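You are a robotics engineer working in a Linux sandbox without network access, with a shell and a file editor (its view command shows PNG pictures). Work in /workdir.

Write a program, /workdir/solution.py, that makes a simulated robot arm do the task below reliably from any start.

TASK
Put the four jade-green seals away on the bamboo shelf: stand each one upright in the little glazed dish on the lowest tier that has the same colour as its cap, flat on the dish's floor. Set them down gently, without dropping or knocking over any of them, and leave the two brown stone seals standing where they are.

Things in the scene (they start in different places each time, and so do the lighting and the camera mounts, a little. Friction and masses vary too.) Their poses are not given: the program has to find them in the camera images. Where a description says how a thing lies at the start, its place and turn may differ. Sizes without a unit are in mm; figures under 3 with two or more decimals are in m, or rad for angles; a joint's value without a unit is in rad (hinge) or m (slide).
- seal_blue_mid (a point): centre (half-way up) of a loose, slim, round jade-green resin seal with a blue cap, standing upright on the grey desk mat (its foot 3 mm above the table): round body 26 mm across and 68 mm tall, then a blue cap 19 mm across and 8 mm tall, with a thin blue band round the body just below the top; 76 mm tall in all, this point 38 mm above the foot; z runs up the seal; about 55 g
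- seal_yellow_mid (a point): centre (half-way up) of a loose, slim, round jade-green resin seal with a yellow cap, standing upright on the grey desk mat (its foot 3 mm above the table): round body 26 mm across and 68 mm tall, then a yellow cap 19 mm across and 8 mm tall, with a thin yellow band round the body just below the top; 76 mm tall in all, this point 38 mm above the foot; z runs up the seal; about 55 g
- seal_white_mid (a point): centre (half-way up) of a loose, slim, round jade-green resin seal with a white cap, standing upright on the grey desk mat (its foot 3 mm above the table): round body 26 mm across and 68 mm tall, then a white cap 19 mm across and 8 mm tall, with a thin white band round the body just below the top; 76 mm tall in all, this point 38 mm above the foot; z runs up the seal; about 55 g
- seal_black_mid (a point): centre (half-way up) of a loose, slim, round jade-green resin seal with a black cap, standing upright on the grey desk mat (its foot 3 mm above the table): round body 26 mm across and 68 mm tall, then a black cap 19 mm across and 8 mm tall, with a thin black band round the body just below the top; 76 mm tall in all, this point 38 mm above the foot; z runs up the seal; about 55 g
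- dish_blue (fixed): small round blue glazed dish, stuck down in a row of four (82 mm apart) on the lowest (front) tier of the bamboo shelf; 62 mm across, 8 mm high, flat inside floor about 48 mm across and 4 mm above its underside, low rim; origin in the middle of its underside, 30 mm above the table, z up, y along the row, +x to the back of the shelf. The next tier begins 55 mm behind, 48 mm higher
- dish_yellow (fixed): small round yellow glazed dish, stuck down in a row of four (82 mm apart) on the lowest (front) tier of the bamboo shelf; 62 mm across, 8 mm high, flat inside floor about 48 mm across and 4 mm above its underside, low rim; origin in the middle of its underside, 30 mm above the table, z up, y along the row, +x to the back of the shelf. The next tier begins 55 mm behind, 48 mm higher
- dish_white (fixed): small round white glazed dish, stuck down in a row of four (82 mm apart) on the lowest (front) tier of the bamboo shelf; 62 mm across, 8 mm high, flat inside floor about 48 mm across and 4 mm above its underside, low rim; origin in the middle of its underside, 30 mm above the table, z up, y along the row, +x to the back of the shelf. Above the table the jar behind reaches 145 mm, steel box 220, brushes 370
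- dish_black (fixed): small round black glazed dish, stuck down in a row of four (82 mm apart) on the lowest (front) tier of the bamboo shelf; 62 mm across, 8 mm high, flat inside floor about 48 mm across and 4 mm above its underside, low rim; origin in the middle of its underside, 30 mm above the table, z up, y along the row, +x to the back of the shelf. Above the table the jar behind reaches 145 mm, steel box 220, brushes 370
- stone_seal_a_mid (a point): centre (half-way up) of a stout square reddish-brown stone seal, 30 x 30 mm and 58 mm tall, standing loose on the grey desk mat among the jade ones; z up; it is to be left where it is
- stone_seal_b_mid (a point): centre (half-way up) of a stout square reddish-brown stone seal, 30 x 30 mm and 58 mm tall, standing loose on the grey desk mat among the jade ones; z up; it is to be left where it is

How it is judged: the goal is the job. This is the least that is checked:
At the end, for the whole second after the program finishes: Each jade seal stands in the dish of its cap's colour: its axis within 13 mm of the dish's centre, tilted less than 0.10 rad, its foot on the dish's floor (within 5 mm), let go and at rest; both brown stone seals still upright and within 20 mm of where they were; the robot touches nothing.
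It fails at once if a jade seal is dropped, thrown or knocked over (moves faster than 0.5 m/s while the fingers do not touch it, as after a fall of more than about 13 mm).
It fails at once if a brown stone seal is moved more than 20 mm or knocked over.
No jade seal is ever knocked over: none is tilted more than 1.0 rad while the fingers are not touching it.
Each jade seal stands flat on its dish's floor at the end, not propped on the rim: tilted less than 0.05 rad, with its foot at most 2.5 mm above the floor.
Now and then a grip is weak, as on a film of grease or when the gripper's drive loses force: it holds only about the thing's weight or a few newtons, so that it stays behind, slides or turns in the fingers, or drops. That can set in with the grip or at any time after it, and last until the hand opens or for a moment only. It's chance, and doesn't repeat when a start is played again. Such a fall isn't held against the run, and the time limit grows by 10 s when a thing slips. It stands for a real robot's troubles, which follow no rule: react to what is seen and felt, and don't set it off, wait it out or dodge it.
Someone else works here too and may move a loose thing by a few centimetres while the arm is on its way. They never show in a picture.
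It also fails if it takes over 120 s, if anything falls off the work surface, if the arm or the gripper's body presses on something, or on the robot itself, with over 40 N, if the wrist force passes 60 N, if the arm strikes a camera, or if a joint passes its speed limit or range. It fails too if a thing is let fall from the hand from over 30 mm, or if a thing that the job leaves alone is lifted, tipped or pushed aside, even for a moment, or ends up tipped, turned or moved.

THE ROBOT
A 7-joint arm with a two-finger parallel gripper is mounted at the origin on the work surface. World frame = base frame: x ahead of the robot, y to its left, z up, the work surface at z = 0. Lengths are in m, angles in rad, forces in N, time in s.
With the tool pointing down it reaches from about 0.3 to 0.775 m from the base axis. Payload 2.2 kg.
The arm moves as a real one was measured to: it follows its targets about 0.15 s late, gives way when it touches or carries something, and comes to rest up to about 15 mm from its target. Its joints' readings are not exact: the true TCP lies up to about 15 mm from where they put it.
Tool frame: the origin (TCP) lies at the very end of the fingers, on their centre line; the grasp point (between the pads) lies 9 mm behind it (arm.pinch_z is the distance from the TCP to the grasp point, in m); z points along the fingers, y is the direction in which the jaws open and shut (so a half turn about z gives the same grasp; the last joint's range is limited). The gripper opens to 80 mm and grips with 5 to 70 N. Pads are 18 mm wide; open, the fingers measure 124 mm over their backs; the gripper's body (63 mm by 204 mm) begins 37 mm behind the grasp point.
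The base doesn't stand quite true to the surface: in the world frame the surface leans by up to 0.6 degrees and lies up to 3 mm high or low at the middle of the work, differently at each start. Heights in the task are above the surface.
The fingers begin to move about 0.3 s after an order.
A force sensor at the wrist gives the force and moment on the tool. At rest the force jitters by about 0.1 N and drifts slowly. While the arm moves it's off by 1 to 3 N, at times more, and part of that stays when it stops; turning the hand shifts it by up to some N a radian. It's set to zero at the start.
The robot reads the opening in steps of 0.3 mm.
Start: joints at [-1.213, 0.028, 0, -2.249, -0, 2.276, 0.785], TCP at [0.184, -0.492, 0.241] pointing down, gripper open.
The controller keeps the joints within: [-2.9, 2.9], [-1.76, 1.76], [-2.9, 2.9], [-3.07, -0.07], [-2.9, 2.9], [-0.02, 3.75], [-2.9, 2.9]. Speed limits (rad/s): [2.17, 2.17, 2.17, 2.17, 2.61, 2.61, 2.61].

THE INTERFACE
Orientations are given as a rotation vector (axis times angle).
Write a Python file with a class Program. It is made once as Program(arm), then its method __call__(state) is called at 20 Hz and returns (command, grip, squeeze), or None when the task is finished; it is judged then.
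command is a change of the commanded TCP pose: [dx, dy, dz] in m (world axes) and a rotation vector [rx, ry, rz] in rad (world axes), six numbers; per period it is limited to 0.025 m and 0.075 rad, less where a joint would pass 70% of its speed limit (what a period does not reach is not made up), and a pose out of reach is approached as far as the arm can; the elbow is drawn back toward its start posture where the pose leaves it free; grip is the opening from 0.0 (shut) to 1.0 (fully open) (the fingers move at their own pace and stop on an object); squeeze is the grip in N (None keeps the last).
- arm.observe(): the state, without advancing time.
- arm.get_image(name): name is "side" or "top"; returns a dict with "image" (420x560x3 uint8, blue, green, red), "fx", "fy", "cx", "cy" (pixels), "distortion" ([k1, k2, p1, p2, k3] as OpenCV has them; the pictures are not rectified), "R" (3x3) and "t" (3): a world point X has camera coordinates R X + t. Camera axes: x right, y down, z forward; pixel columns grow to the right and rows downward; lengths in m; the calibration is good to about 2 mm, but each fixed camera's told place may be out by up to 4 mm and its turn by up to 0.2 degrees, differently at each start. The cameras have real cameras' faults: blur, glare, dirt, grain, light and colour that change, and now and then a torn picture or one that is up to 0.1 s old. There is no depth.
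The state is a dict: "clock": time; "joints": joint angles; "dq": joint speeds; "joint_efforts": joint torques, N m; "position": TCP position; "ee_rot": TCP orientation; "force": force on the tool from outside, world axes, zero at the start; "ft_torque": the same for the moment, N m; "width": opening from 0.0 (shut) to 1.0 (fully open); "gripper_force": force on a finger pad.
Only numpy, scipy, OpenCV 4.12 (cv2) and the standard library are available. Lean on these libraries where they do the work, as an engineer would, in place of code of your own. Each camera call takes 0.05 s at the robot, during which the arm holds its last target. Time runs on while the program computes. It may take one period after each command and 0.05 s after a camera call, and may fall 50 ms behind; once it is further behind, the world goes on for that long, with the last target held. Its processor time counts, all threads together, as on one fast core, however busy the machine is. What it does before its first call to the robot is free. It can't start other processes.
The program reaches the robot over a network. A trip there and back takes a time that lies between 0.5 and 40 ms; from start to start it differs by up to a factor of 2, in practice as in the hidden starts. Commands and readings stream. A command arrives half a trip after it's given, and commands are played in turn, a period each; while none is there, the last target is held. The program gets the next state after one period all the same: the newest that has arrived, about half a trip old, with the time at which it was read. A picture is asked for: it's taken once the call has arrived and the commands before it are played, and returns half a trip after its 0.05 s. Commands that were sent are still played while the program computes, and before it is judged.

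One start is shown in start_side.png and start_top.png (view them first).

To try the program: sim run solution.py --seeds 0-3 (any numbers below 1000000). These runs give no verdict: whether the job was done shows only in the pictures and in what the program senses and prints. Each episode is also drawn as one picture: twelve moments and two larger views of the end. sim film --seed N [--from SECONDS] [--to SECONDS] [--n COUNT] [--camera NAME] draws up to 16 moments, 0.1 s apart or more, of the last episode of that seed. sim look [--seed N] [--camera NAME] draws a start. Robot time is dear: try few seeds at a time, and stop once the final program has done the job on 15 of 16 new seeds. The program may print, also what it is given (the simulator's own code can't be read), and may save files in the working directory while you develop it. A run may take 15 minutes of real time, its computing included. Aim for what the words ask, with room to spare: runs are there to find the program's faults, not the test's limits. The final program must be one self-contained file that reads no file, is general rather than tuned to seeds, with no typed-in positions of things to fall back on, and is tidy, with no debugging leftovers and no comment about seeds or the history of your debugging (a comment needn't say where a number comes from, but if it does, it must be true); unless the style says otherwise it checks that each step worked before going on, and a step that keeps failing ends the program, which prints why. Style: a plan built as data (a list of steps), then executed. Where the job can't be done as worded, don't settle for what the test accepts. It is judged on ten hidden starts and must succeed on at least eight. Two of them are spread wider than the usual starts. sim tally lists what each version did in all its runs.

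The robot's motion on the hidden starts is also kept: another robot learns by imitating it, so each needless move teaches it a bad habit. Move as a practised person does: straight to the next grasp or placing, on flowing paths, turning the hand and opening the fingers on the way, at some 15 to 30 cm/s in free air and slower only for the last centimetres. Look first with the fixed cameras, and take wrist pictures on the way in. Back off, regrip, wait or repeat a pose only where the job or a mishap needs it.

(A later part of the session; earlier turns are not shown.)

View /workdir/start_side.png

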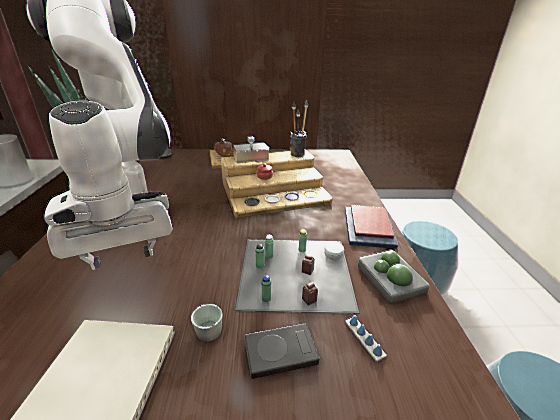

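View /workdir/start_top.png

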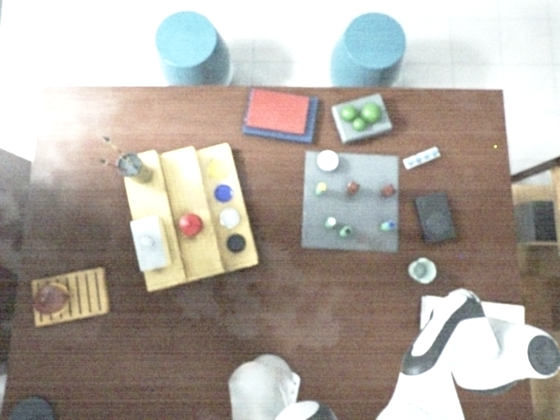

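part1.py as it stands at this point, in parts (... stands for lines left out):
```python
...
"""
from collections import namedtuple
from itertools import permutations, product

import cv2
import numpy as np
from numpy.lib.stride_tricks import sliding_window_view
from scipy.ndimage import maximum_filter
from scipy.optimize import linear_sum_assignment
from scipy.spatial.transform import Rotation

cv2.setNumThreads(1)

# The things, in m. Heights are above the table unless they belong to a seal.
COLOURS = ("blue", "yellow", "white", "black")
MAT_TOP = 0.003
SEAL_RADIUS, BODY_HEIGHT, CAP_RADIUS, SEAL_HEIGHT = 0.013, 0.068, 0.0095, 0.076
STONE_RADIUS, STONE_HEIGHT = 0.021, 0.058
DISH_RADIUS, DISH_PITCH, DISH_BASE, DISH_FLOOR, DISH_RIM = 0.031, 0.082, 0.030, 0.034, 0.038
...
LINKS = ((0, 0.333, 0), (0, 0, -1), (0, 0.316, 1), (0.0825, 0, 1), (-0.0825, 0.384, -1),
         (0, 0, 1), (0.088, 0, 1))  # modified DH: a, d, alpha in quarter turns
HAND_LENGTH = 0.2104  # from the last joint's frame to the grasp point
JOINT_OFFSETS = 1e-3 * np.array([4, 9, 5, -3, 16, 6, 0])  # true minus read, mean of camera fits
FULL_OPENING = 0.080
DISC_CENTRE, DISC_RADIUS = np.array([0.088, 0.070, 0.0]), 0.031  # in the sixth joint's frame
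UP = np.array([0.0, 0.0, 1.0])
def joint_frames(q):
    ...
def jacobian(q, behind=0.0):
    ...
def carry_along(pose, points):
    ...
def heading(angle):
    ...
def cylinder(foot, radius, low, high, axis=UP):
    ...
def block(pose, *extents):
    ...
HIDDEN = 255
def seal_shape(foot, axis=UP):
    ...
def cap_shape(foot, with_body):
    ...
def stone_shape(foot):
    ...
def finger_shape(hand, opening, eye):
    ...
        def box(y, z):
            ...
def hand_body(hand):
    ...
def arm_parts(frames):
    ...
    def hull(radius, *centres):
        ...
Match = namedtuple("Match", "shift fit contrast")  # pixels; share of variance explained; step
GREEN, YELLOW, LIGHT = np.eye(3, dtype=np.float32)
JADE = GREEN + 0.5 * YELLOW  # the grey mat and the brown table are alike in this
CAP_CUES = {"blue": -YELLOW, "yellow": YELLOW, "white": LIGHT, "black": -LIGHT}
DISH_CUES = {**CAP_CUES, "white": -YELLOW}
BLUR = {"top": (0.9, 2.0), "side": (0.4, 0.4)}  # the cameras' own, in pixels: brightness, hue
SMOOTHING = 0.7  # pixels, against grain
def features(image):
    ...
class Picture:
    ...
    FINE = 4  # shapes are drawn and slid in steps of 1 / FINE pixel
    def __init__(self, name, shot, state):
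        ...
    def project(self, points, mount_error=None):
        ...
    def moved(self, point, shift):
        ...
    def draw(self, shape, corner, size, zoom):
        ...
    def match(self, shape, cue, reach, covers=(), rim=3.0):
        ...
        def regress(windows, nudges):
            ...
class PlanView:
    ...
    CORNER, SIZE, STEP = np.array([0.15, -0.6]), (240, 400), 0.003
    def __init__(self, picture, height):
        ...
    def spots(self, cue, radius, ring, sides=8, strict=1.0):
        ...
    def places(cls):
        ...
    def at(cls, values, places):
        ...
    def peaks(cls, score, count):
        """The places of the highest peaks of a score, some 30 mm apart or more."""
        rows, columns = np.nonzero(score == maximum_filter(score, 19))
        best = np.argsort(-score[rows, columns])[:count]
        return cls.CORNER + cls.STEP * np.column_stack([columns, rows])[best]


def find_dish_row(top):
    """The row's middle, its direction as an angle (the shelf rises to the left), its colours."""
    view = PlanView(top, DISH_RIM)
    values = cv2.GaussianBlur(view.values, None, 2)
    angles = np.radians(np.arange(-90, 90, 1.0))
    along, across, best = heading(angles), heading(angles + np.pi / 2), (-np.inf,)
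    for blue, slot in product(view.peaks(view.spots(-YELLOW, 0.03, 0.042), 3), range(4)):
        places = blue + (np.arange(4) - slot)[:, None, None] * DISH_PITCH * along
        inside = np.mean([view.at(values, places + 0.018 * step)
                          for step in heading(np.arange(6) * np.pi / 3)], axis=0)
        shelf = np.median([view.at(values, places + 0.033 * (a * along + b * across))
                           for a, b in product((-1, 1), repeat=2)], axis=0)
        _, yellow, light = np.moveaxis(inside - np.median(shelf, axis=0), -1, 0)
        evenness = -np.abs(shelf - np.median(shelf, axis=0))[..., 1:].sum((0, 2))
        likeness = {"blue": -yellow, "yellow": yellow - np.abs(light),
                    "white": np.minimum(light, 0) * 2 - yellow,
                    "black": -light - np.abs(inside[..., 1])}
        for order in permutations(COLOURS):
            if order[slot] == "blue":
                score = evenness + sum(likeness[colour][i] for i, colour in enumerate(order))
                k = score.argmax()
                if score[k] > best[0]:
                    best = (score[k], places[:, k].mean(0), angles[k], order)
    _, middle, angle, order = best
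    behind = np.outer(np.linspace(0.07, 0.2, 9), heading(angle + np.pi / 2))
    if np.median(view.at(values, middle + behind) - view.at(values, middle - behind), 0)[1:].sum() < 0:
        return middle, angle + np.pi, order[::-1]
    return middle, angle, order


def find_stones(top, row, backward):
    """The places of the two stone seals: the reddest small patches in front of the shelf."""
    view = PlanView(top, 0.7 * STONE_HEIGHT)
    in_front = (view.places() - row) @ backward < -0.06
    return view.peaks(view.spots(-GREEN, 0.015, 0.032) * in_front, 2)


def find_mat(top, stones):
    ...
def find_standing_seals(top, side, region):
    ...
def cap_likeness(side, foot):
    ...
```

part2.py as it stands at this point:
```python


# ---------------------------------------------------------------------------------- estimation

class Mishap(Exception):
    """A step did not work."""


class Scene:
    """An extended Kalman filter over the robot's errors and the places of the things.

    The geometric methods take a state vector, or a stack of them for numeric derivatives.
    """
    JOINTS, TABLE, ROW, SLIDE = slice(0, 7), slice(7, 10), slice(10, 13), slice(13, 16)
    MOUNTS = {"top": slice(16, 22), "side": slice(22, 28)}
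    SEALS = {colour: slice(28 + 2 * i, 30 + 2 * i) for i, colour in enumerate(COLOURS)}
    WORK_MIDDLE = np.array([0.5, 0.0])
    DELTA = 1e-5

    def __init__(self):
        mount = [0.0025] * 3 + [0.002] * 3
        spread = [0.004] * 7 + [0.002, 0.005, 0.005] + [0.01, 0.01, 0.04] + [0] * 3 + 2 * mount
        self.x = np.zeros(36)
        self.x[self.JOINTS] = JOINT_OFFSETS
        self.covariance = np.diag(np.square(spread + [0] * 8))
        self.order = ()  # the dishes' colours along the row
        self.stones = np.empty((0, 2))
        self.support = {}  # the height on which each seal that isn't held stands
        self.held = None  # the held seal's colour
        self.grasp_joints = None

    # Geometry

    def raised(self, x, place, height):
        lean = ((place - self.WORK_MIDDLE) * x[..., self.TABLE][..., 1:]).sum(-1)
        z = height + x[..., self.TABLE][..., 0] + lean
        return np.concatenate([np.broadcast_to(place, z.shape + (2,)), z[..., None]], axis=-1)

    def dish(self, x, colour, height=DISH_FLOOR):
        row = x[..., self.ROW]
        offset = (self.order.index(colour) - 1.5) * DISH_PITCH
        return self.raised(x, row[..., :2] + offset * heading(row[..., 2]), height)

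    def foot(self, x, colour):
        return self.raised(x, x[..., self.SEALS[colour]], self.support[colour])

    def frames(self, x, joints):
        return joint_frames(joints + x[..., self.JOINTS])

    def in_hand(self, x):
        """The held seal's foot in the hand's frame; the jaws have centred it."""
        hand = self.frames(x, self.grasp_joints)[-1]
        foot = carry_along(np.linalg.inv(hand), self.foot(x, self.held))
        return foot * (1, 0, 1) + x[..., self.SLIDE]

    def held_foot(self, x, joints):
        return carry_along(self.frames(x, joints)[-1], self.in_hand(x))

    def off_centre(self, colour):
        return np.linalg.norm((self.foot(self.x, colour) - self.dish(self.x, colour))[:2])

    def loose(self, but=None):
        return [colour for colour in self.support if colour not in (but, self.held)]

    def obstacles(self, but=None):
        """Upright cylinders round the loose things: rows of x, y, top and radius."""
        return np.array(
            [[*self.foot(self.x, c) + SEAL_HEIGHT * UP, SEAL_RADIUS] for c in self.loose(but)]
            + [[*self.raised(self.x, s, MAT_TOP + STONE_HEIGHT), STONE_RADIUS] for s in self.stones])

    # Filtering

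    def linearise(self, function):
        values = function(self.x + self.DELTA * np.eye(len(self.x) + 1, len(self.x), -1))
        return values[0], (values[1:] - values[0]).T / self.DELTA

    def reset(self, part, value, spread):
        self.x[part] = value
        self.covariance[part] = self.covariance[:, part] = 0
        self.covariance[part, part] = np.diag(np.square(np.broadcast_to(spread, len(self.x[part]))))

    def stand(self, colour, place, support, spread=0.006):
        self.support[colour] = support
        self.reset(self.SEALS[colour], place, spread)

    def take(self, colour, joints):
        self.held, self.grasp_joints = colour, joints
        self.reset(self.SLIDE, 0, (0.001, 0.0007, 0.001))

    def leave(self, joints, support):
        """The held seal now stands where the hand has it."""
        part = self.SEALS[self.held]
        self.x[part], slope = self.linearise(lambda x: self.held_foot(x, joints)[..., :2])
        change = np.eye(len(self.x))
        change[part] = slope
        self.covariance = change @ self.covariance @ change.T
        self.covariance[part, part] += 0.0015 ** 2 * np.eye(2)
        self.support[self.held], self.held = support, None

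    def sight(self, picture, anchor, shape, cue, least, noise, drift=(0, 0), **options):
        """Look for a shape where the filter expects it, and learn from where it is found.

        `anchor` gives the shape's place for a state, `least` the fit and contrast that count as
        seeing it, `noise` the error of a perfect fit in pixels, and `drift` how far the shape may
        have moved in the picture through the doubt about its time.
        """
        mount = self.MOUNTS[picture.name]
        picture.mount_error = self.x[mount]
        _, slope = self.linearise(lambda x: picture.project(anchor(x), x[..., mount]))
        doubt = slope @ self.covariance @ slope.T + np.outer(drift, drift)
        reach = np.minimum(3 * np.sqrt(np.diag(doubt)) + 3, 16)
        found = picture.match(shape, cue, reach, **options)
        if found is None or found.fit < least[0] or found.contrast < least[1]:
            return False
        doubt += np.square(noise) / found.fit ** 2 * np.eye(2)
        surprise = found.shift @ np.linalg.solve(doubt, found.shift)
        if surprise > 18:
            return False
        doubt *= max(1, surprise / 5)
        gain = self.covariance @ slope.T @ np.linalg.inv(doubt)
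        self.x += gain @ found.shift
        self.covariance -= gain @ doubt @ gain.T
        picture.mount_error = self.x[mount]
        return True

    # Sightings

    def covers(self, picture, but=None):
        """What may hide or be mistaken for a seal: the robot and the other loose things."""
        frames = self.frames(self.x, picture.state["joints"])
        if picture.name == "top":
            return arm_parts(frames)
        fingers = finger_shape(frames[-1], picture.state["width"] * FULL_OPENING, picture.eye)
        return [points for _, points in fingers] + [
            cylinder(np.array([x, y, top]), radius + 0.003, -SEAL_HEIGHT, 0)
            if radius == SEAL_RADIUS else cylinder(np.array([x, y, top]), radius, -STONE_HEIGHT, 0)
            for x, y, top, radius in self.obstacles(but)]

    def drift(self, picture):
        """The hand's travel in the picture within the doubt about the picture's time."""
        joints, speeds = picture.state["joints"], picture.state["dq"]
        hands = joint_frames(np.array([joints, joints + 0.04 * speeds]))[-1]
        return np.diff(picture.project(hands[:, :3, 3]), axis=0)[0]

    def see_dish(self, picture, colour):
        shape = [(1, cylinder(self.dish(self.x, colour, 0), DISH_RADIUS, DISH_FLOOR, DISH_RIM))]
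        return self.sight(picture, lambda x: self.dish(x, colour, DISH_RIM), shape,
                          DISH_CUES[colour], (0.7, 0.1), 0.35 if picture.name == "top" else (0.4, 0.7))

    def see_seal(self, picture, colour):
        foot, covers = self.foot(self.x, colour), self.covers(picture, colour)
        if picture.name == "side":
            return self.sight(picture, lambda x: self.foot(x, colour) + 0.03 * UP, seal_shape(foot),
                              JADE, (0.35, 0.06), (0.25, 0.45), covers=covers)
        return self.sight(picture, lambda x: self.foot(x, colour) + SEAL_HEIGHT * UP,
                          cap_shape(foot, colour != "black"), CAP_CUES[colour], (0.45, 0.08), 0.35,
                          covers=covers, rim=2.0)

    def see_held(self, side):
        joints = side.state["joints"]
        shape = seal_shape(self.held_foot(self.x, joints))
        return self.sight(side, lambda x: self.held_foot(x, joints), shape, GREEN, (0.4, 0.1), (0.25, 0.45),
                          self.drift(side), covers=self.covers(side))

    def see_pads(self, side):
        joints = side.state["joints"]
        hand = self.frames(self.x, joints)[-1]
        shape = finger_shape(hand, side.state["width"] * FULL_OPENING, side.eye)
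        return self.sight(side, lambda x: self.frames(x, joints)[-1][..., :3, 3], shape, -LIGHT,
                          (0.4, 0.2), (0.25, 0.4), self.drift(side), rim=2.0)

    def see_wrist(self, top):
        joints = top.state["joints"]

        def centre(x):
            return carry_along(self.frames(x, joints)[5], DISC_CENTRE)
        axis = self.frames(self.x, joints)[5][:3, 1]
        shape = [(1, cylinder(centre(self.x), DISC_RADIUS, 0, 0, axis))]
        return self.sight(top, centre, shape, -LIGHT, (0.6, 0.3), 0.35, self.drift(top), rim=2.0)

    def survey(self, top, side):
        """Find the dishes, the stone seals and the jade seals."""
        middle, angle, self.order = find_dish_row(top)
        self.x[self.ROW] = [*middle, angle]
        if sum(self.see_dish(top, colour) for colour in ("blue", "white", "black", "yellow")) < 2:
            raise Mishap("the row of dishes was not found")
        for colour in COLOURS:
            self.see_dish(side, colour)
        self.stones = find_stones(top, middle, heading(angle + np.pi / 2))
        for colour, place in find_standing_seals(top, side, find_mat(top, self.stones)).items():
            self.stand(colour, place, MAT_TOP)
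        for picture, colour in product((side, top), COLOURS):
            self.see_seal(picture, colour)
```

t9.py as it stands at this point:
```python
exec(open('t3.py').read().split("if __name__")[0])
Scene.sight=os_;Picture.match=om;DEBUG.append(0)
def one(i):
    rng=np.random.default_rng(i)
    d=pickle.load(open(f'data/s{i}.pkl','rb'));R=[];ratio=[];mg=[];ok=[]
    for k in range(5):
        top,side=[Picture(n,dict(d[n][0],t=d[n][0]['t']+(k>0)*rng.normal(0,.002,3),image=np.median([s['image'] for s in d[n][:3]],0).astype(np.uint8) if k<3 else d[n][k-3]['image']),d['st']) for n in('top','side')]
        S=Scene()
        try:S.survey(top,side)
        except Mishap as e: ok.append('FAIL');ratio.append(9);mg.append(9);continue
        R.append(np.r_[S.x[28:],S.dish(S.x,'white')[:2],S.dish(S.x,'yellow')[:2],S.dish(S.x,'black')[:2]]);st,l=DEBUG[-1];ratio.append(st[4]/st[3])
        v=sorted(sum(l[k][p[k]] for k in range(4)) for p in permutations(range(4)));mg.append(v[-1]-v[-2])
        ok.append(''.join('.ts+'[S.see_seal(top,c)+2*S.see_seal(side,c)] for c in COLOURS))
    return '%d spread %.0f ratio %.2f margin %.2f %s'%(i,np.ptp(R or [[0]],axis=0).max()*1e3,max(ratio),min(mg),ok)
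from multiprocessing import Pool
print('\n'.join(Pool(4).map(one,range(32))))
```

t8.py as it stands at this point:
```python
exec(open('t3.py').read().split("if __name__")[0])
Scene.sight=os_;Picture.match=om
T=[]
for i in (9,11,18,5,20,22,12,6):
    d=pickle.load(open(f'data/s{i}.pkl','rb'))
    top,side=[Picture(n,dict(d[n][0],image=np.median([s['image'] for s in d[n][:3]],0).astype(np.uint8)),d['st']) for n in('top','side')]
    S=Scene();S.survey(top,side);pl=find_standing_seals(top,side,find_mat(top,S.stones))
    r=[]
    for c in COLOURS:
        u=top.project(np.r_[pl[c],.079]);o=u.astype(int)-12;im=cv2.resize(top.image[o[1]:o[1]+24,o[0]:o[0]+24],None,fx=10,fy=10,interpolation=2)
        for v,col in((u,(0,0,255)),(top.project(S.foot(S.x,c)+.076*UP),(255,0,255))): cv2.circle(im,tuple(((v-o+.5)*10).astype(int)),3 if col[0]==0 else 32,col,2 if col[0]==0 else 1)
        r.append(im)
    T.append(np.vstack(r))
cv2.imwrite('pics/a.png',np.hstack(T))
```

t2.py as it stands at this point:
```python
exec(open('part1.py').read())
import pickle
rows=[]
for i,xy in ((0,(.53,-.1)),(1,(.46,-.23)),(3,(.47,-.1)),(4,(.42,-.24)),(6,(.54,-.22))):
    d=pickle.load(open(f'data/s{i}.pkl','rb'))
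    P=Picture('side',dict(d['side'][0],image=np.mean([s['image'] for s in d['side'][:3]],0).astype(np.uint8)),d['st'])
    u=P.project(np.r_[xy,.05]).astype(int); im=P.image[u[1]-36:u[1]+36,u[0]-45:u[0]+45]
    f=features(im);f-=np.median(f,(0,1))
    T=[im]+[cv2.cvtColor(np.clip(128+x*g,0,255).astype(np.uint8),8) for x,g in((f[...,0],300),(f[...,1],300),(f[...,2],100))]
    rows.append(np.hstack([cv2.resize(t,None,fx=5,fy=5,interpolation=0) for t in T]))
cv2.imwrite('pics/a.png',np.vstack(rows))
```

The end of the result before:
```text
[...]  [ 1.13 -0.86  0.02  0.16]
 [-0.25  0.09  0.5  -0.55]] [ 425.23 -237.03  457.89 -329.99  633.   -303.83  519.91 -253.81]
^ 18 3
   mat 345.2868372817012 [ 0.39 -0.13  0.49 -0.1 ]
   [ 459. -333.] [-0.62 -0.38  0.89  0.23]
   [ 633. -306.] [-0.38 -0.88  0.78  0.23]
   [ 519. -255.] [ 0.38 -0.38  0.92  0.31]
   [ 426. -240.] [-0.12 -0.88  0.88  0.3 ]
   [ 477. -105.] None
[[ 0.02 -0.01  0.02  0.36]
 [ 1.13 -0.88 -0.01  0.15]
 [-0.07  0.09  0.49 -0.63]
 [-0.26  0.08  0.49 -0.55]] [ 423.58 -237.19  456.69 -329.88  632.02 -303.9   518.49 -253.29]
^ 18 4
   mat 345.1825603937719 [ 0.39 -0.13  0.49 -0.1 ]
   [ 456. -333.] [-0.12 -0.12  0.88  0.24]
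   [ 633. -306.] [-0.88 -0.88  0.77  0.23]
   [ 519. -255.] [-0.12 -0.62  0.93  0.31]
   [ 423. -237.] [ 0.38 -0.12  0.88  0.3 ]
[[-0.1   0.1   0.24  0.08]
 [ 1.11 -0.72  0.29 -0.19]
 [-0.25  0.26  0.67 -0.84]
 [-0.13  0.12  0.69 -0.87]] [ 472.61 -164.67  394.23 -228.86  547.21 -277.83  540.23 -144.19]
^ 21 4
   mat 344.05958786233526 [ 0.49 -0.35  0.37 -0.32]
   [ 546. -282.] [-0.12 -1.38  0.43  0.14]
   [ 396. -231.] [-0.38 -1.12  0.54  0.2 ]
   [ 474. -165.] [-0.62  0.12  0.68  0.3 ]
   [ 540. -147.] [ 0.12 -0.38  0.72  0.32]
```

```bash
cd /workdir; python3 - <<'E'
s=open('part1.py').read()
i=s.index('def find_stones')
s=s[:i]+'''def find_stones(top, middle):
    """The places of the two stone seals: the reddest small patches among the jade seals."""
    view = PlanView(top, 0.7 * STONE_HEIGHT)
    near = np.linalg.norm(view.places() - middle, axis=-1) < 0.26
    bamboo = cv2.blur(view.values @ YELLOW, (31, 31))  # the red jar stands on it
    bamboo -= np.median(bamboo[near])
    return view.peaks((view.spots(-GREEN, 0.015, 0.032) - bamboo.clip(0.1) + 0.1) * near, 2)


def find_standing_seals(top, side, region):
    """The place of each colour's seal: a green column seen from the side under a cap seen from above."""
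    column = np.mean([PlanView(side, height).spots(JADE, 0.008, 0.024, sides=2, strict=0.4).clip(0, 0.2)
                      for height in (0.005, 0.02, 0.035, 0.05, 0.065)], axis=0)
    view = PlanView(top, MAT_TOP + SEAL_HEIGHT)
    caps = np.dstack([gain * view.spots(CAP_CUES[colour], 0.008, ring, strict=0.7) for colour, gain, ring
                      in zip(COLOURS, (2.5, 2, 1, 2), (0.022, 0.022, 0.018, 0.012))])
    capped = caps.max(-1).clip(0.02, 0.3) ** 0.25
    places = view.peaks((cv2.dilate(column, np.ones((5, 5))) * capped) * region, 10)
    caps, capped = (cv2.dilate(values, np.ones((5, 3))) for values in (caps, capped))

    def examine(foot, found_before):
        covers = [cylinder(other, SEAL_RADIUS + 0.003, 0, SEAL_HEIGHT) for other in found_before]
        found = side.match(seal_shape(foot), JADE, (4, 6), covers)
        if found is None or found.fit < 0.35 or found.contrast < 0.06:
            return 0, foot
        foot = side.moved(foot, found.shift)
        return found.fit * min(found.contrast, 0.2) * view.at(capped, foot[:2]), foot

    # The clearest first; each seal that is found explains the green in its part of the picture.
    candidates, feet = [examine(np.r_[place, MAT_TOP], []) for place in places], []
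    for _ in COLOURS:
        score, best = max(candidates, key=lambda candidate: candidate[0], default=(0, None))
        if score == 0:
            raise Mishap(f"only {len(feet)} jade seals were found")
        feet.append(best);SC.append(score)
        candidates = [examine(foot, feet) if (np.abs(foot - best)[:2] < (0.05, 0.15)).all() else (score, foot)
                      for score, foot in candidates if np.linalg.norm(foot - best) > 0.035]
    likeness = [cap_likeness(side, foot) + view.at(caps, foot[:2]) for foot in feet]
    if DEBUG: DEBUG.append((SC[-4:]+[max([c[0] for c in candidates]+[0])],np.array(likeness)))
    return {COLOURS[k]: feet[i][:2] for i, k in zip(*linear_sum_assignment(likeness, maximize=True))}
DEBUG=[];SC=[]

def cap_likeness(side, foot):
    """How much the cap of the seal standing at `foot` looks like each of COLOURS."""
    cap, body = (np.mean(features(cv2.getRectSubPix(side.image, (3, 4), tuple(pixel))), (0, 1))
                 for pixel in side.project(foot + np.outer((0.071, 0.04), UP)))
    _, yellow, light = np.clip(cap - body, -0.6, 0.6)
    return np.array([-yellow, yellow, 0.5 * light, -0.5 * light])
'''
open('part1.py','w').write(s)
s=open('part2.py').read()
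i=s.index("        self.stones = find_stones");j=s.index("        for picture, colour in product")
s=s[:i]+'''        grid = PlanView.places()
        region = (((grid - middle) @ heading(angle + np.pi / 2) < -0.08)
                  & (np.abs(np.linalg.norm(grid, axis=-1) - 0.53) < 0.27))  # the arm's reach
        places = find_standing_seals(top, side, region)
        self.stones = find_stones(top, np.mean(list(places.values()), axis=0))
        for colour, place in places.items():
            self.stand(colour, place, MAT_TOP)
'''+s[j:]
open('part2.py','w').write(s)
s=open('t9.py').read()
s=s.replace("R.append(np.r_[S.x[28:],","R.append(np.r_[S.stones.sum(0)/2,S.x[28:],")
open('t9.py','w').write(s)
E
OMP_NUM_THREADS=1 python3 t9.py
cat > t8.py <<'E'
exec(open('t3.py').read().split("if __name__")[0])
Scene.sight=os_;Picture.match=om
T=[]
for i in (9,11,18,5,20,22,2,21,0,6):
    d=pickle.load(open(f'data/s{i}.pkl','rb'))
    top,side=[Picture(n,dict(d[n][0],image=np.median([s['image'] for s in d[n][:3]],0).astype(np.uint8)),d['st']) for n in('top','side')]
    S=Scene();S.survey(top,side);r=[]
    for c in COLOURS:
        F=S.foot(S.x,c);o=side.project(F+.038*UP).astype(int)-[9,19];im=cv2.resize(side.image[o[1]:o[1]+38,o[0]:o[0]+19],None,fx=10,fy=10,interpolation=0)
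        for _,p in seal_shape(F)[:4:3]+seal_shape(F)[1:2]: cv2.polylines(im,[cv2.convexHull(((side.project(p)-o+.5)*10).astype(np.int32))],True,(255,0,255),1)
        r.append(im)
    T.append(np.vstack(r))
cv2.imwrite('pics/a.png',np.hstack(T))
E
python3 t8.py
```

View /workdir/pics/a.png

```text
0 spread 0 ratio 9.00 margin 9.00 ['FAIL', 'FAIL', 'FAIL', 'FAIL', 'FAIL']
1 spread 0 ratio 9.00 margin 0.68 ['++++', 'FAIL', 'FAIL', 'FAIL', 'FAIL']
2 spread 0 ratio 9.00 margin 9.00 ['FAIL', 'FAIL', 'FAIL', 'FAIL', 'FAIL']
3 spread 0 ratio 9.00 margin 9.00 ['FAIL', 'FAIL', 'FAIL', 'FAIL', 'FAIL']
4 spread 0 ratio 9.00 margin 9.00 ['FAIL', 'FAIL', 'FAIL', 'FAIL', 'FAIL']
5 spread 5 ratio 9.00 margin 0.52 ['FAIL', 'FAIL', '++++', '++t+', '++t+']
6 spread 0 ratio 9.00 margin 9.00 ['FAIL', 'FAIL', 'FAIL', 'FAIL', 'FAIL']
7 spread 0 ratio 9.00 margin 9.00 ['FAIL', 'FAIL', 'FAIL', 'FAIL', 'FAIL']
8 spread 0 ratio 9.00 margin 9.00 ['FAIL', 'FAIL', 'FAIL', 'FAIL', 'FAIL']
9 spread 0 ratio 9.00 margin 9.00 ['FAIL', 'FAIL', 'FAIL', 'FAIL', 'FAIL']
10 spread 0 ratio 9.00 margin 9.00 ['FAIL', 'FAIL', 'FAIL', 'FAIL', 'FAIL']
11 spread 8 ratio 0.13 margin 0.42 ['++++', '++++', '++++', '++++', '++++']
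12 spread 0 ratio 9.00 margin 9.00 ['FAIL', 'FAIL', 'FAIL', 'FAIL', 'FAIL']
13 spread 0 ratio 9.00 margin 9.00 ['FAIL', 'FAIL', 'FAIL', 'FAIL', 'FAIL']
14 spread 0 ratio 9.00 margin 9.00 ['FAIL', 'FAIL', 'FAIL', 'FAIL', 'FAIL']
15 spread 3 ratio 9.00 margin 0.94 ['++++', 'FAIL', '++++', '++++', '++++']
16 spread 0 ratio 9.00 margin 9.00 ['FAIL', 'FAIL', 'FAIL', 'FAIL', 'FAIL']
17 spread 0 ratio 9.00 margin 9.00 ['FAIL', 'FAIL', 'FAIL', 'FAIL', 'FAIL']
18 spread 0 ratio 9.00 margin 9.00 ['FAIL', 'FAIL', 'FAIL', 'FAIL', 'FAIL']
19 spread 0 ratio 9.00 margin 9.00 ['FAIL', 'FAIL', 'FAIL', 'FAIL', 'FAIL']
20 spread 0 ratio 9.00 margin 9.00 ['FAIL', 'FAIL', 'FAIL', 'FAIL', 'FAIL']
21 spread 0 ratio 9.00 margin 9.00 ['FAIL', 'FAIL', 'FAIL', 'FAIL', 'FAIL']
22 spread 0 ratio 9.00 margin 0.82 ['FAIL', '++++', 'FAIL', 'FAIL', 'FAIL']
23 spread 0 ratio 9.00 margin 9.00 ['FAIL', 'FAIL', 'FAIL', 'FAIL', 'FAIL']
24 spread 5 ratio 9.00 margin 0.74 ['++++', 'FAIL', '++++', '++++', '++++']
25 spread 0 ratio 9.00 margin 9.00 ['FAIL', 'FAIL', 'FAIL', 'FAIL', 'FAIL']
26 spread 0 ratio 9.00 margin 9.00 ['FAIL', 'FAIL', 'FAIL', 'FAIL', 'FAIL']
27 spread 0 ratio 9.00 margin 9.00 ['FAIL', 'FAIL', 'FAIL', 'FAIL', 'FAIL']
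28 spread 0 ratio 9.00 margin 9.00 ['FAIL', 'FAIL', 'FAIL', 'FAIL', 'FAIL']
29 spread 0 ratio 9.00 margin 9.00 ['FAIL', 'FAIL', 'FAIL', 'FAIL', 'FAIL']
30 spread 0 ratio 9.00 margin 9.00 ['FAIL', 'FAIL', 'FAIL', 'FAIL', 'FAIL']
31 spread 0 ratio 9.00 margin 9.00 ['FAIL', 'FAIL', 'FAIL', 'FAIL', 'FAIL']
Traceback (most recent call last):
  File "/workdir/t8.py", line 7, in <module>
    S=Scene();S.survey(top,side);r=[]
              ~~~~~~~~^^^^^^^^^^
  File "<string>", line 557, in survey
  File "<string>", line 351, in find_standing_seals
Mishap: only 1 jade seals were found
```

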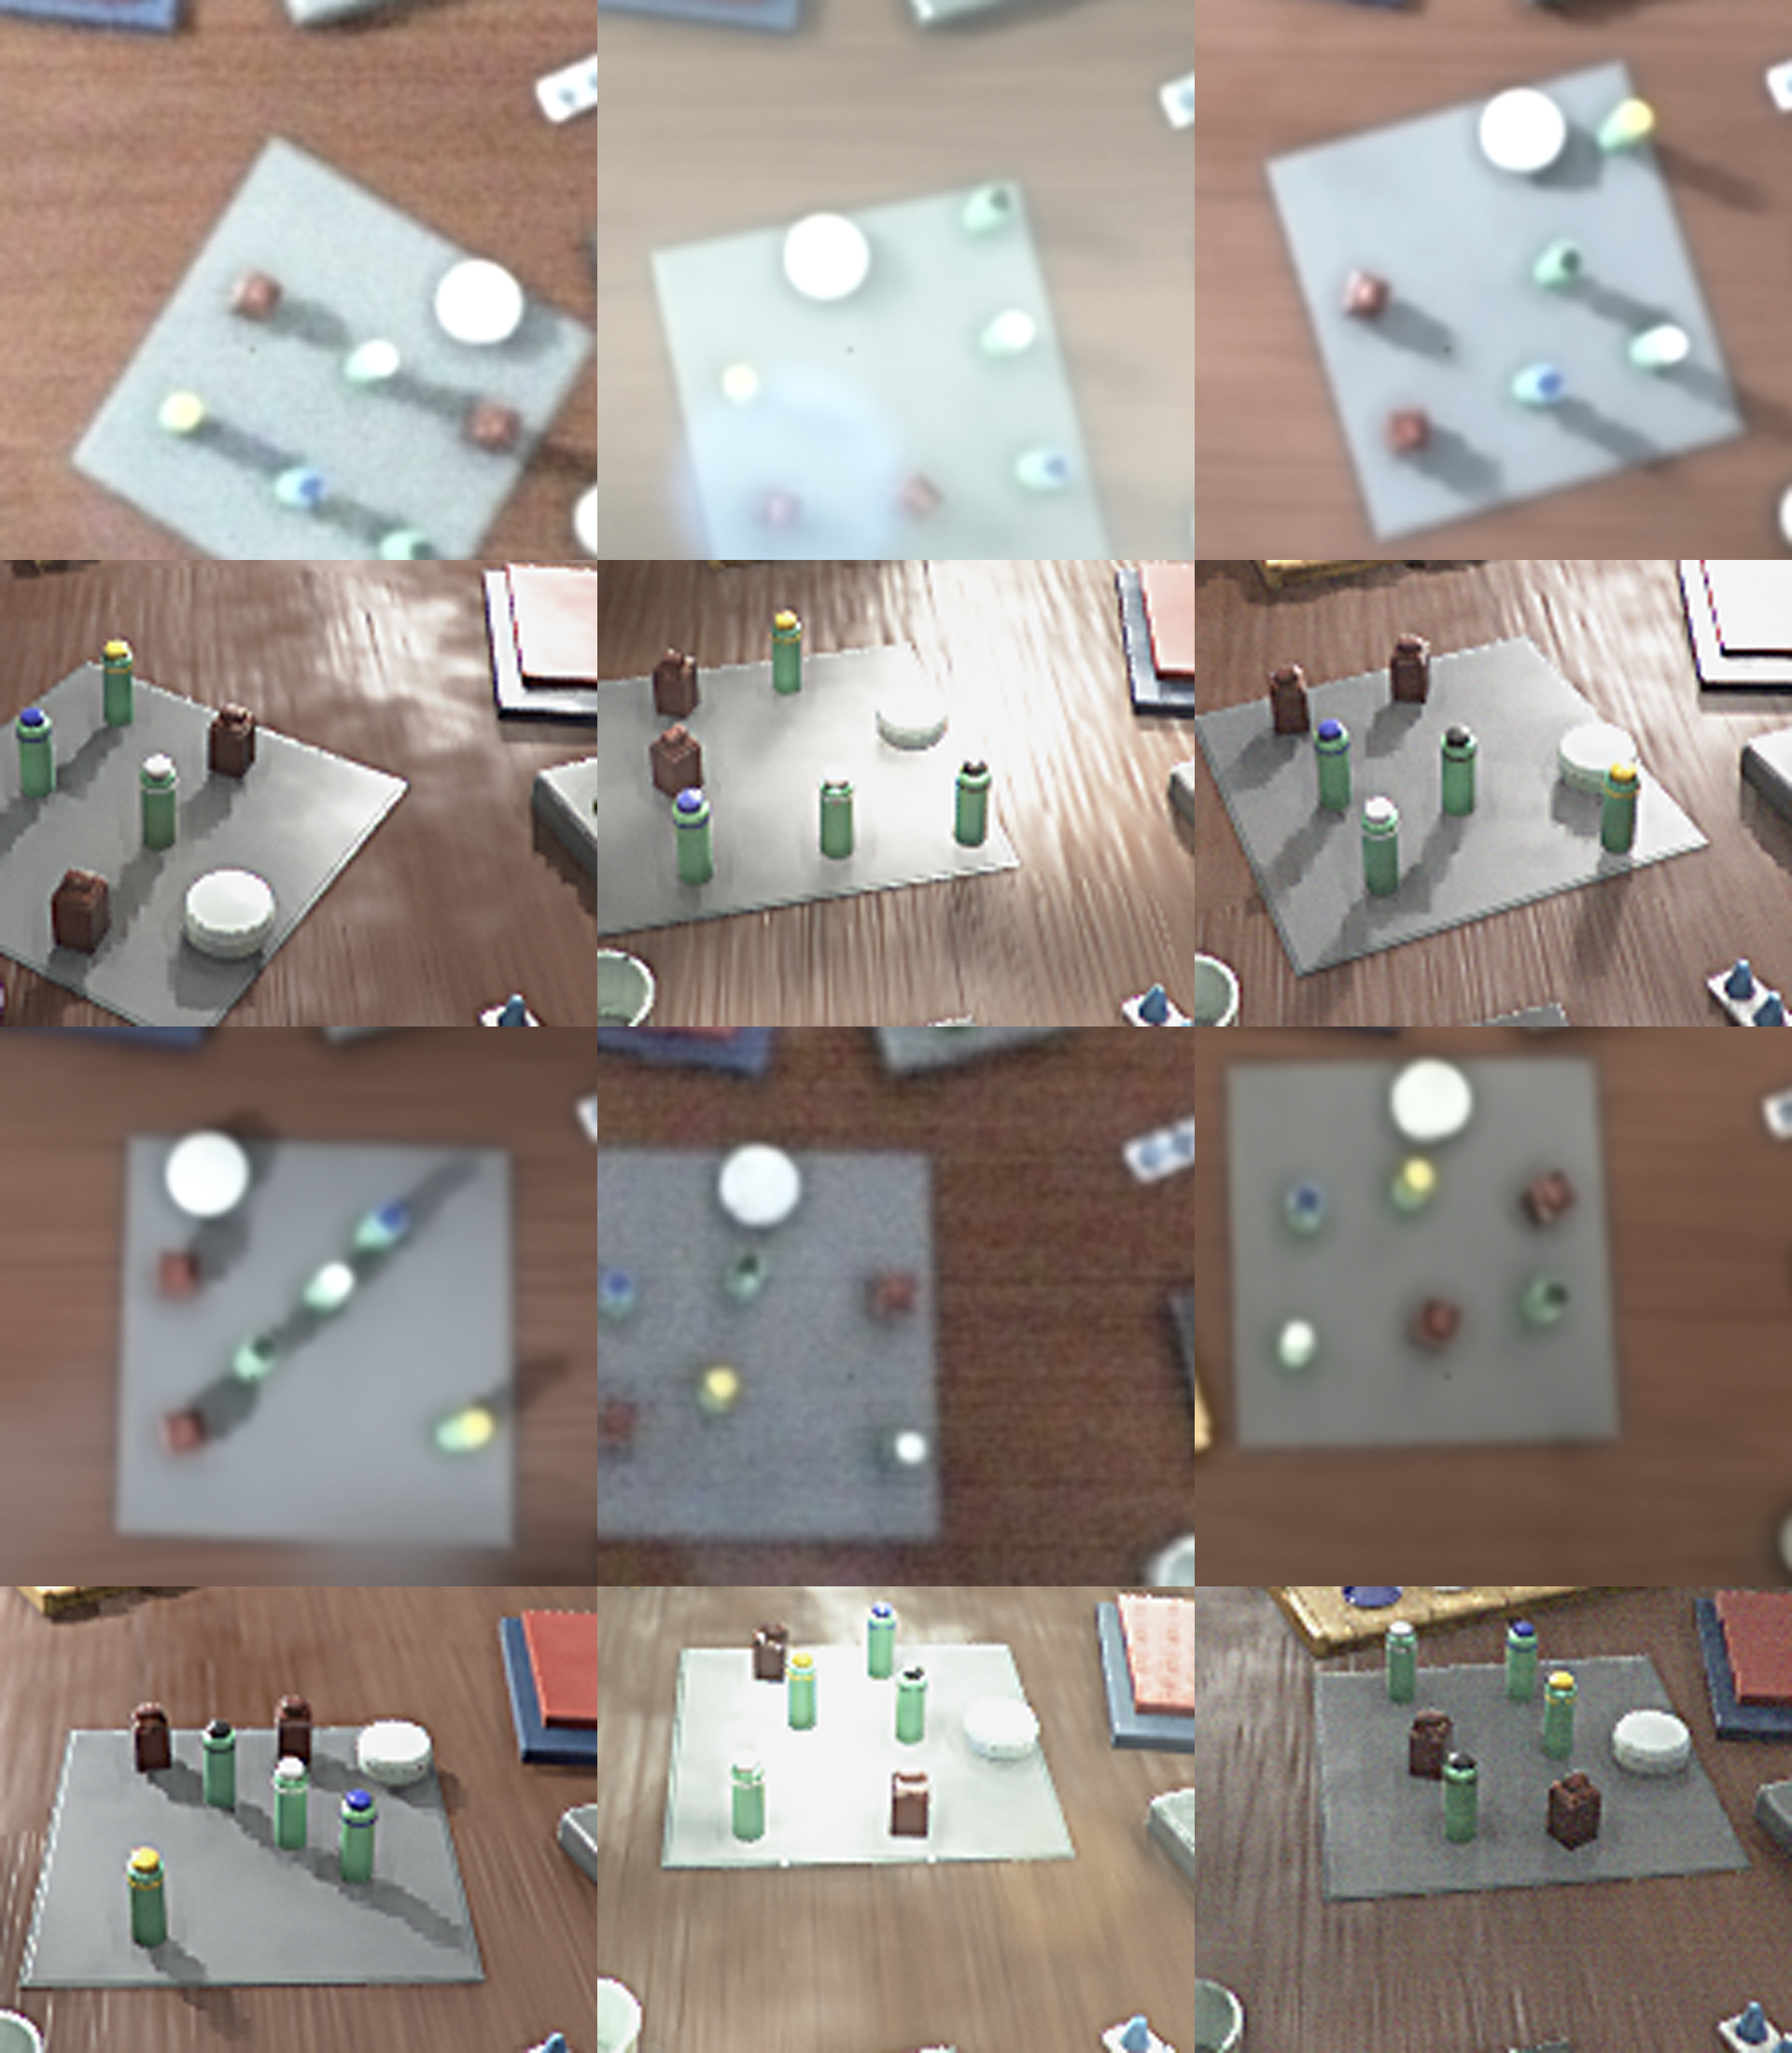

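```bash
cd /workdir; python3 - <<'E'
s=open('part1.py').read()
i=s.index("        rows, columns = np.nonzero(score ==");j=s.index("\n\ndef find_dish_row")
s=s[:i]+'''        score, cells = cv2.GaussianBlur(score.astype(np.float32), None, 1), []
        for _ in range(count):
            cells.append(cv2.minMaxLoc(score)[3])
            cv2.circle(score, cells[-1], round(0.035 / cls.STEP), -1, cv2.FILLED)
        return cls.CORNER + cls.STEP * np.array(cells)
'''+s[j:]
s=s.replace("from scipy.ndimage import maximum_filter\n","").replace("some 30 mm apart or more","35 mm apart or more").replace("* region, 10)","* region, 14)")
open('part1.py','w').write(s)
E
OMP_NUM_THREADS=1 python3 t9.py; python3 t8.py
```

View /workdir/pics/a.png

```text
0 spread 6 ratio 0.14 margin 0.73 ['++++', '++++', '++++', '++++', '++++']
1 spread 4 ratio 0.00 margin 0.65 ['++++', '++++', '++++', '++++', '++++']
2 spread 5 ratio 0.00 margin 0.69 ['++++', '++++', '++++', '++++', '++++']
3 spread 5 ratio 9.00 margin 0.43 ['++++', '++++', '++++', 'FAIL', '++++']
4 spread 31 ratio 0.00 margin 0.31 ['++++', '++++', '++++', 's+++', 's+++']
5 spread 6 ratio 0.00 margin 0.53 ['++t+', '++++', '++t+', '++t+', '++t+']
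6 spread 6 ratio 0.00 margin 0.99 ['++++', '++++', '++++', '++++', '++++']
7 spread 6 ratio 0.00 margin 0.71 ['++++', '++++', '++++', '++++', '++++']
8 spread 5 ratio 0.27 margin 0.41 ['++++', '++++', '++++', '++++', '++++']
9 spread 5 ratio 0.21 margin 0.58 ['++++', '++++', '++++', '++++', '++++']
10 spread 5 ratio 0.24 margin 0.52 ['++++', '++++', '++++', '++++', '++++']
11 spread 8 ratio 0.00 margin 0.42 ['++++', '++++', '++++', '++++', '++++']
12 spread 4 ratio 0.00 margin 0.76 ['++++', '++++', '++++', '++++', '++++']
13 spread 6 ratio 0.19 margin 1.08 ['++++', '++++', '++++', '++++', '++++']
14 spread 6 ratio 0.00 margin 0.94 ['++++', '++++', '++++', '++++', '++++']
15 spread 5 ratio 0.37 margin 0.94 ['++++', '++++', '++++', '++++', '++++']
16 spread 5 ratio 0.16 margin 0.66 ['++++', '++++', '++++', '++++', '++++']
17 spread 6 ratio 0.23 margin 0.76 ['++++', '++++', '++++', '++++', '++++']
18 spread 5 ratio 0.27 margin 0.03 ['+s++', '+s++', '+s++', '+s++', '+s++']
19 spread 4 ratio 0.00 margin 0.71 ['++++', '++++', '++++', '++++', '++++']
20 spread 8 ratio 0.00 margin 0.58 ['++++', '++++', '++++', '++++', '++++']
21 spread 5 ratio 0.00 margin 0.37 ['++++', '++++', '++++', '++++', '++++']
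22 spread 6 ratio 0.00 margin 0.77 ['++++', '++++', '++++', '++++', '++++']
23 spread 4 ratio 0.00 margin 0.81 ['++++', '++++', '++++', '++++', '++++']
24 spread 5 ratio 0.00 margin 0.76 ['++++', '++++', '++++', '++++', '++++']
25 spread 7 ratio 0.29 margin 0.89 ['++++', '++++', '++++', '++++', '++++']
26 spread 7 ratio 0.00 margin 0.81 ['++++', '++++', '++++', '++++', '++++']
27 spread 6 ratio 0.00 margin 0.87 ['++++', '++++', '++++', '++++', '++++']
28 spread 5 ratio 0.00 margin 1.09 ['++++', '++++', '++++', '++++', '++++']
29 spread 8 ratio 0.00 margin 0.99 ['++++', '++++', '++++', '++++', '++++']
30 spread 5 ratio 0.24 margin 1.00 ['++++', '+s++', '++++', '++++', '++++']
31 spread 5 ratio 0.00 margin 0.96 ['++++', '++++', '++++', '++++', '++++']
```

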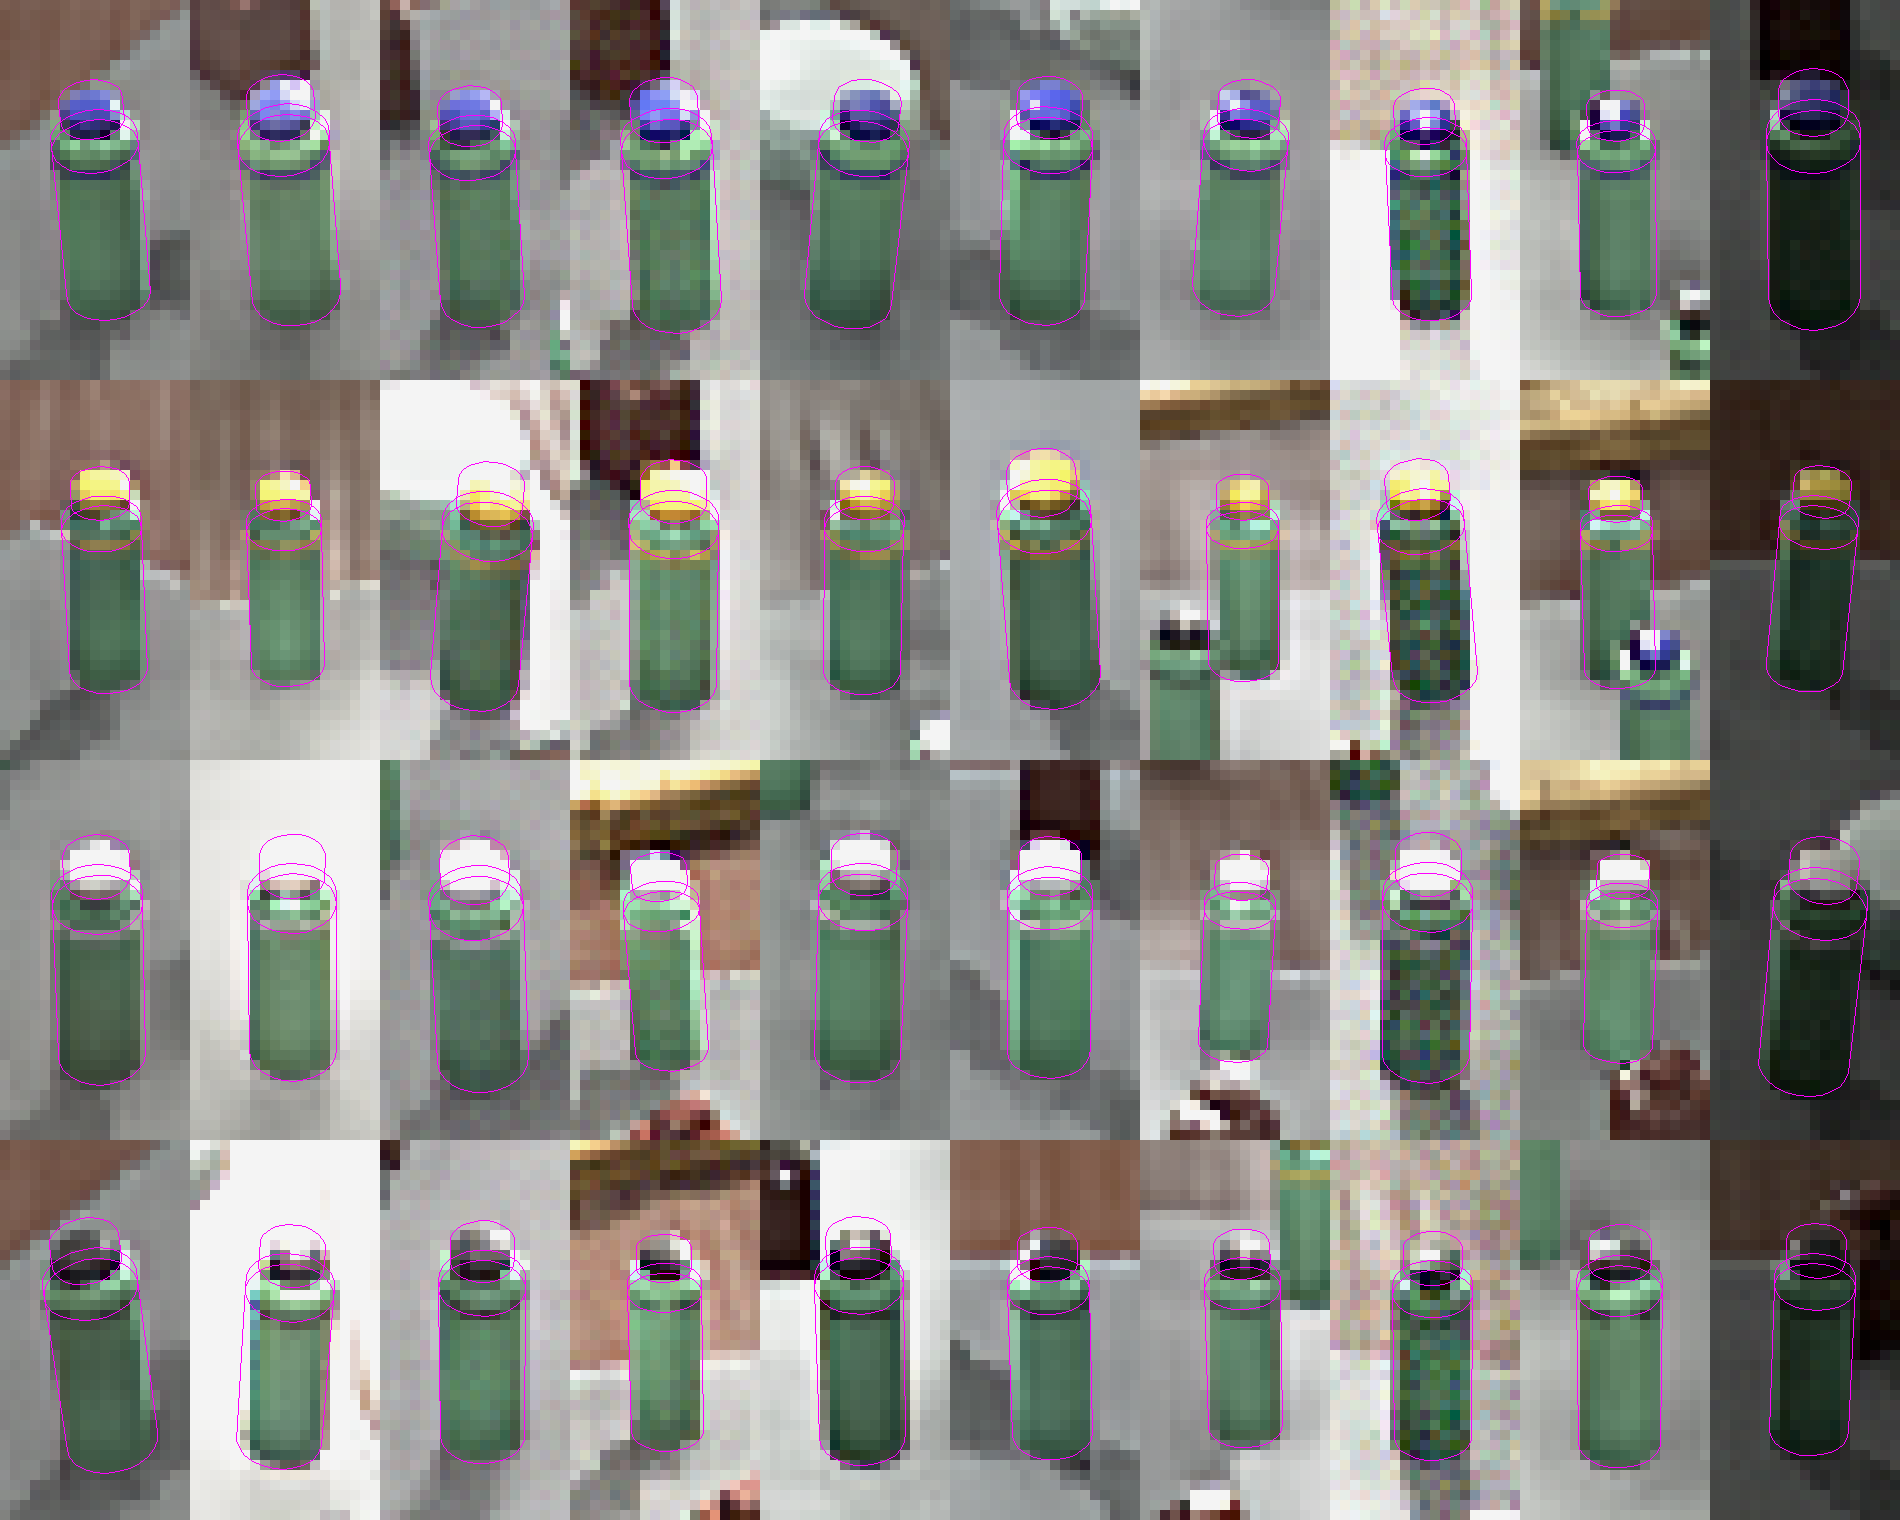

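```bash
cd /workdir; cat > ik.py <<'E'
exec(open('part1.py').read()+open('part2.py').read()+open('part3.py').read())
np.set_printoptions(precision=2,suppress=True,linewidth=200)
Q0=np.array([-1.213,.028,0,-2.249,0,2.276,.785]);LO=np.array([-2.9,-1.76,-2.9,-3.07,-2.9,-.02,-2.9]);HI=np.array([2.9,1.76,2.9,-.07,2.9,3.75,2.9])
def go(q,a,b,n=70):
    m=9;v=0
    for s in np.linspace(0,1,n):
        p=a+(b-a)*s*s*(3-2*s);q0=q.copy();J=jacobian(q);Ji=np.linalg.pinv(J);q=q+(np.eye(7)-Ji@J)@(Q0-q)*.02
        for _ in range(2):
            T=joint_frames(q)[-1];q=q+np.linalg.pinv(jacobian(q))@np.r_[p[:3]-T[:3,3],(attitude(p)*Rotation.from_matrix(T[:3,:3].T)).as_rotvec()]
        m=min(m,(q-LO).min(),(HI-q).min());v=max(v,abs(q-q0).max()*20)
    return q,m,v
s=np.array([.184,-.492,.25,-1.213,0])
for r,az in((.4,.35),(.55,.4),(.73,.42)):
  for yaw,lean in((-1.2,1.05),(1.94,-1.05),(-1.2,.8),(1.94,-.8)):
    mid=np.array([.5,0,.12,yaw*.5,0]);q,_,_=go(Q0,s,mid);q,m,v=go(q,mid,np.r_[r*heading(az),.085,yaw,lean]);print(r,yaw,lean,q,'%.2f %.2f'%(m,v),joint_frames(q)[5][:3,3],joint_frames(q)[3][:3,3])
for r in(.38,.5,.65):
  for lean in(-.52,.52):
    print(r,lean,[(round(y,1),round(go(Q0,s,np.r_[r,0,.016,y,lean])[1],2)) for y in np.arange(-2,3.3,.5).tolist()])
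E
python3 ik.py | sed 's/np.float64//g'
```

```text
0.4 -1.2 1.05 [-0.74  0.49  0.7  -2.45  0.79  2.17  1.28] 0.62 0.43 [ 0.39 -0.01  0.26] [ 0.19 -0.1   0.58]
0.4 1.94 -1.05 [-1.4   1.17  1.15 -2.5  -0.28  2.38 -1.08] 0.44 0.79 [ 0.36 -0.05  0.21] [ 0.13 -0.29  0.42]
0.4 -1.2 0.8 [-0.67  0.35  0.74 -2.54  0.79  2.36  1.36] 0.53 0.44 [0.37 0.03 0.28] [ 0.16 -0.06  0.61]
0.4 1.94 -0.8 [-1.34  0.96  1.19 -2.58 -0.34  2.53 -0.97] 0.43 0.70 [ 0.35 -0.02  0.24] [ 0.14 -0.25  0.49]
0.55 -1.2 1.05 [-0.53  0.77  0.7  -2.02  0.67  2.19  1.56] 0.67 0.37 [0.5  0.05 0.24] [ 0.26 -0.09  0.52]
0.55 1.94 -1.05 [-0.98  1.29  1.14 -2.06 -0.2   2.33 -1.01] 0.47 0.59 [0.49 0.02 0.21] [ 0.24 -0.22  0.39]
0.55 -1.2 0.8 [-0.45  0.65  0.68 -2.1   0.57  2.36  1.68] 0.67 0.34 [0.48 0.08 0.27] [ 0.24 -0.06  0.55]
0.55 1.94 -0.8 [-0.9   1.09  1.1  -2.12 -0.27  2.44 -0.9 ] 0.63 0.46 [0.48 0.05 0.24] [ 0.24 -0.19  0.45]
0.73 -1.2 1.05 [-0.18  1.18  0.61 -1.2   0.5   1.97  1.87] 0.58 0.52 [0.65 0.12 0.23] [ 0.32 -0.01  0.39]
0.73 1.94 -1.05 [-0.42  1.43  1.06 -1.22 -0.06  2.04 -1.02] 0.33 0.66 [0.65 0.11 0.21] [ 0.32 -0.06  0.34]
0.73 -1.2 0.8 [-0.11  1.06  0.54 -1.3   0.38  2.11  1.97] 0.67 0.47 [0.64 0.15 0.26] [0.31 0.01 0.43]
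0.73 1.94 -0.8 [-0.37  1.28  0.97 -1.31 -0.16  2.14 -0.91] 0.48 0.59 [0.64 0.13 0.24] [ 0.32 -0.05  0.38]
0.38 -0.52 [(-2.0, (-0.88)), (-1.5, (-0.73)), (-1.0, (0.09)), (-0.5, (-0.04)), (0.0, (0.08)), (0.5, (0.15)), (1.0, (0.18)), (1.5, (0.2)), (2.0, (0.23)), (2.5, (0.27)), (3.0, (0.3))]
0.38 0.52 [(-2.0, (0.32)), (-1.5, (0.37)), (-1.0, (0.41)), (-0.5, (0.43)), (0.0, (0.43)), (0.5, (0.42)), (1.0, (0.4)), (1.5, (0.36)), (2.0, (0.31)), (2.5, (0.26)), (3.0, (0.23))]
0.5 -0.52 [(-2.0, (-0.64)), (-1.5, (-0.48)), (-1.0, (-0.33)), (-0.5, (-0.13)), (0.0, (0.05)), (0.5, (0.28)), (1.0, (0.3)), (1.5, (0.33)), (2.0, (0.36)), (2.5, (0.38)), (3.0, (0.41))]
0.5 0.52 [(-2.0, (0.52)), (-1.5, (0.56)), (-1.0, (0.58)), (-0.5, (0.59)), (0.0, (0.59)), (0.5, (0.58)), (1.0, (0.57)), (1.5, (0.56)), (2.0, (0.52)), (2.5, (0.48)), (3.0, (0.44))]
0.65 -0.52 [(-2.0, (-0.37)), (-1.5, (-0.13)), (-1.0, (0.08)), (-0.5, (0.3)), (0.0, (0.38)), (0.5, (0.44)), (1.0, (0.46)), (1.5, (0.47)), (2.0, (0.49)), (2.5, (0.51)), (3.0, (0.52))]
0.65 0.52 [(-2.0, (0.69)), (-1.5, (0.7)), (-1.0, (0.7)), (-0.5, (0.67)), (0.0, (0.63)), (0.5, (0.67)), (1.0, (0.7)), (1.5, (0.7)), (2.0, (0.69)), (2.5, (0.68)), (3.0, (0.66))]
```

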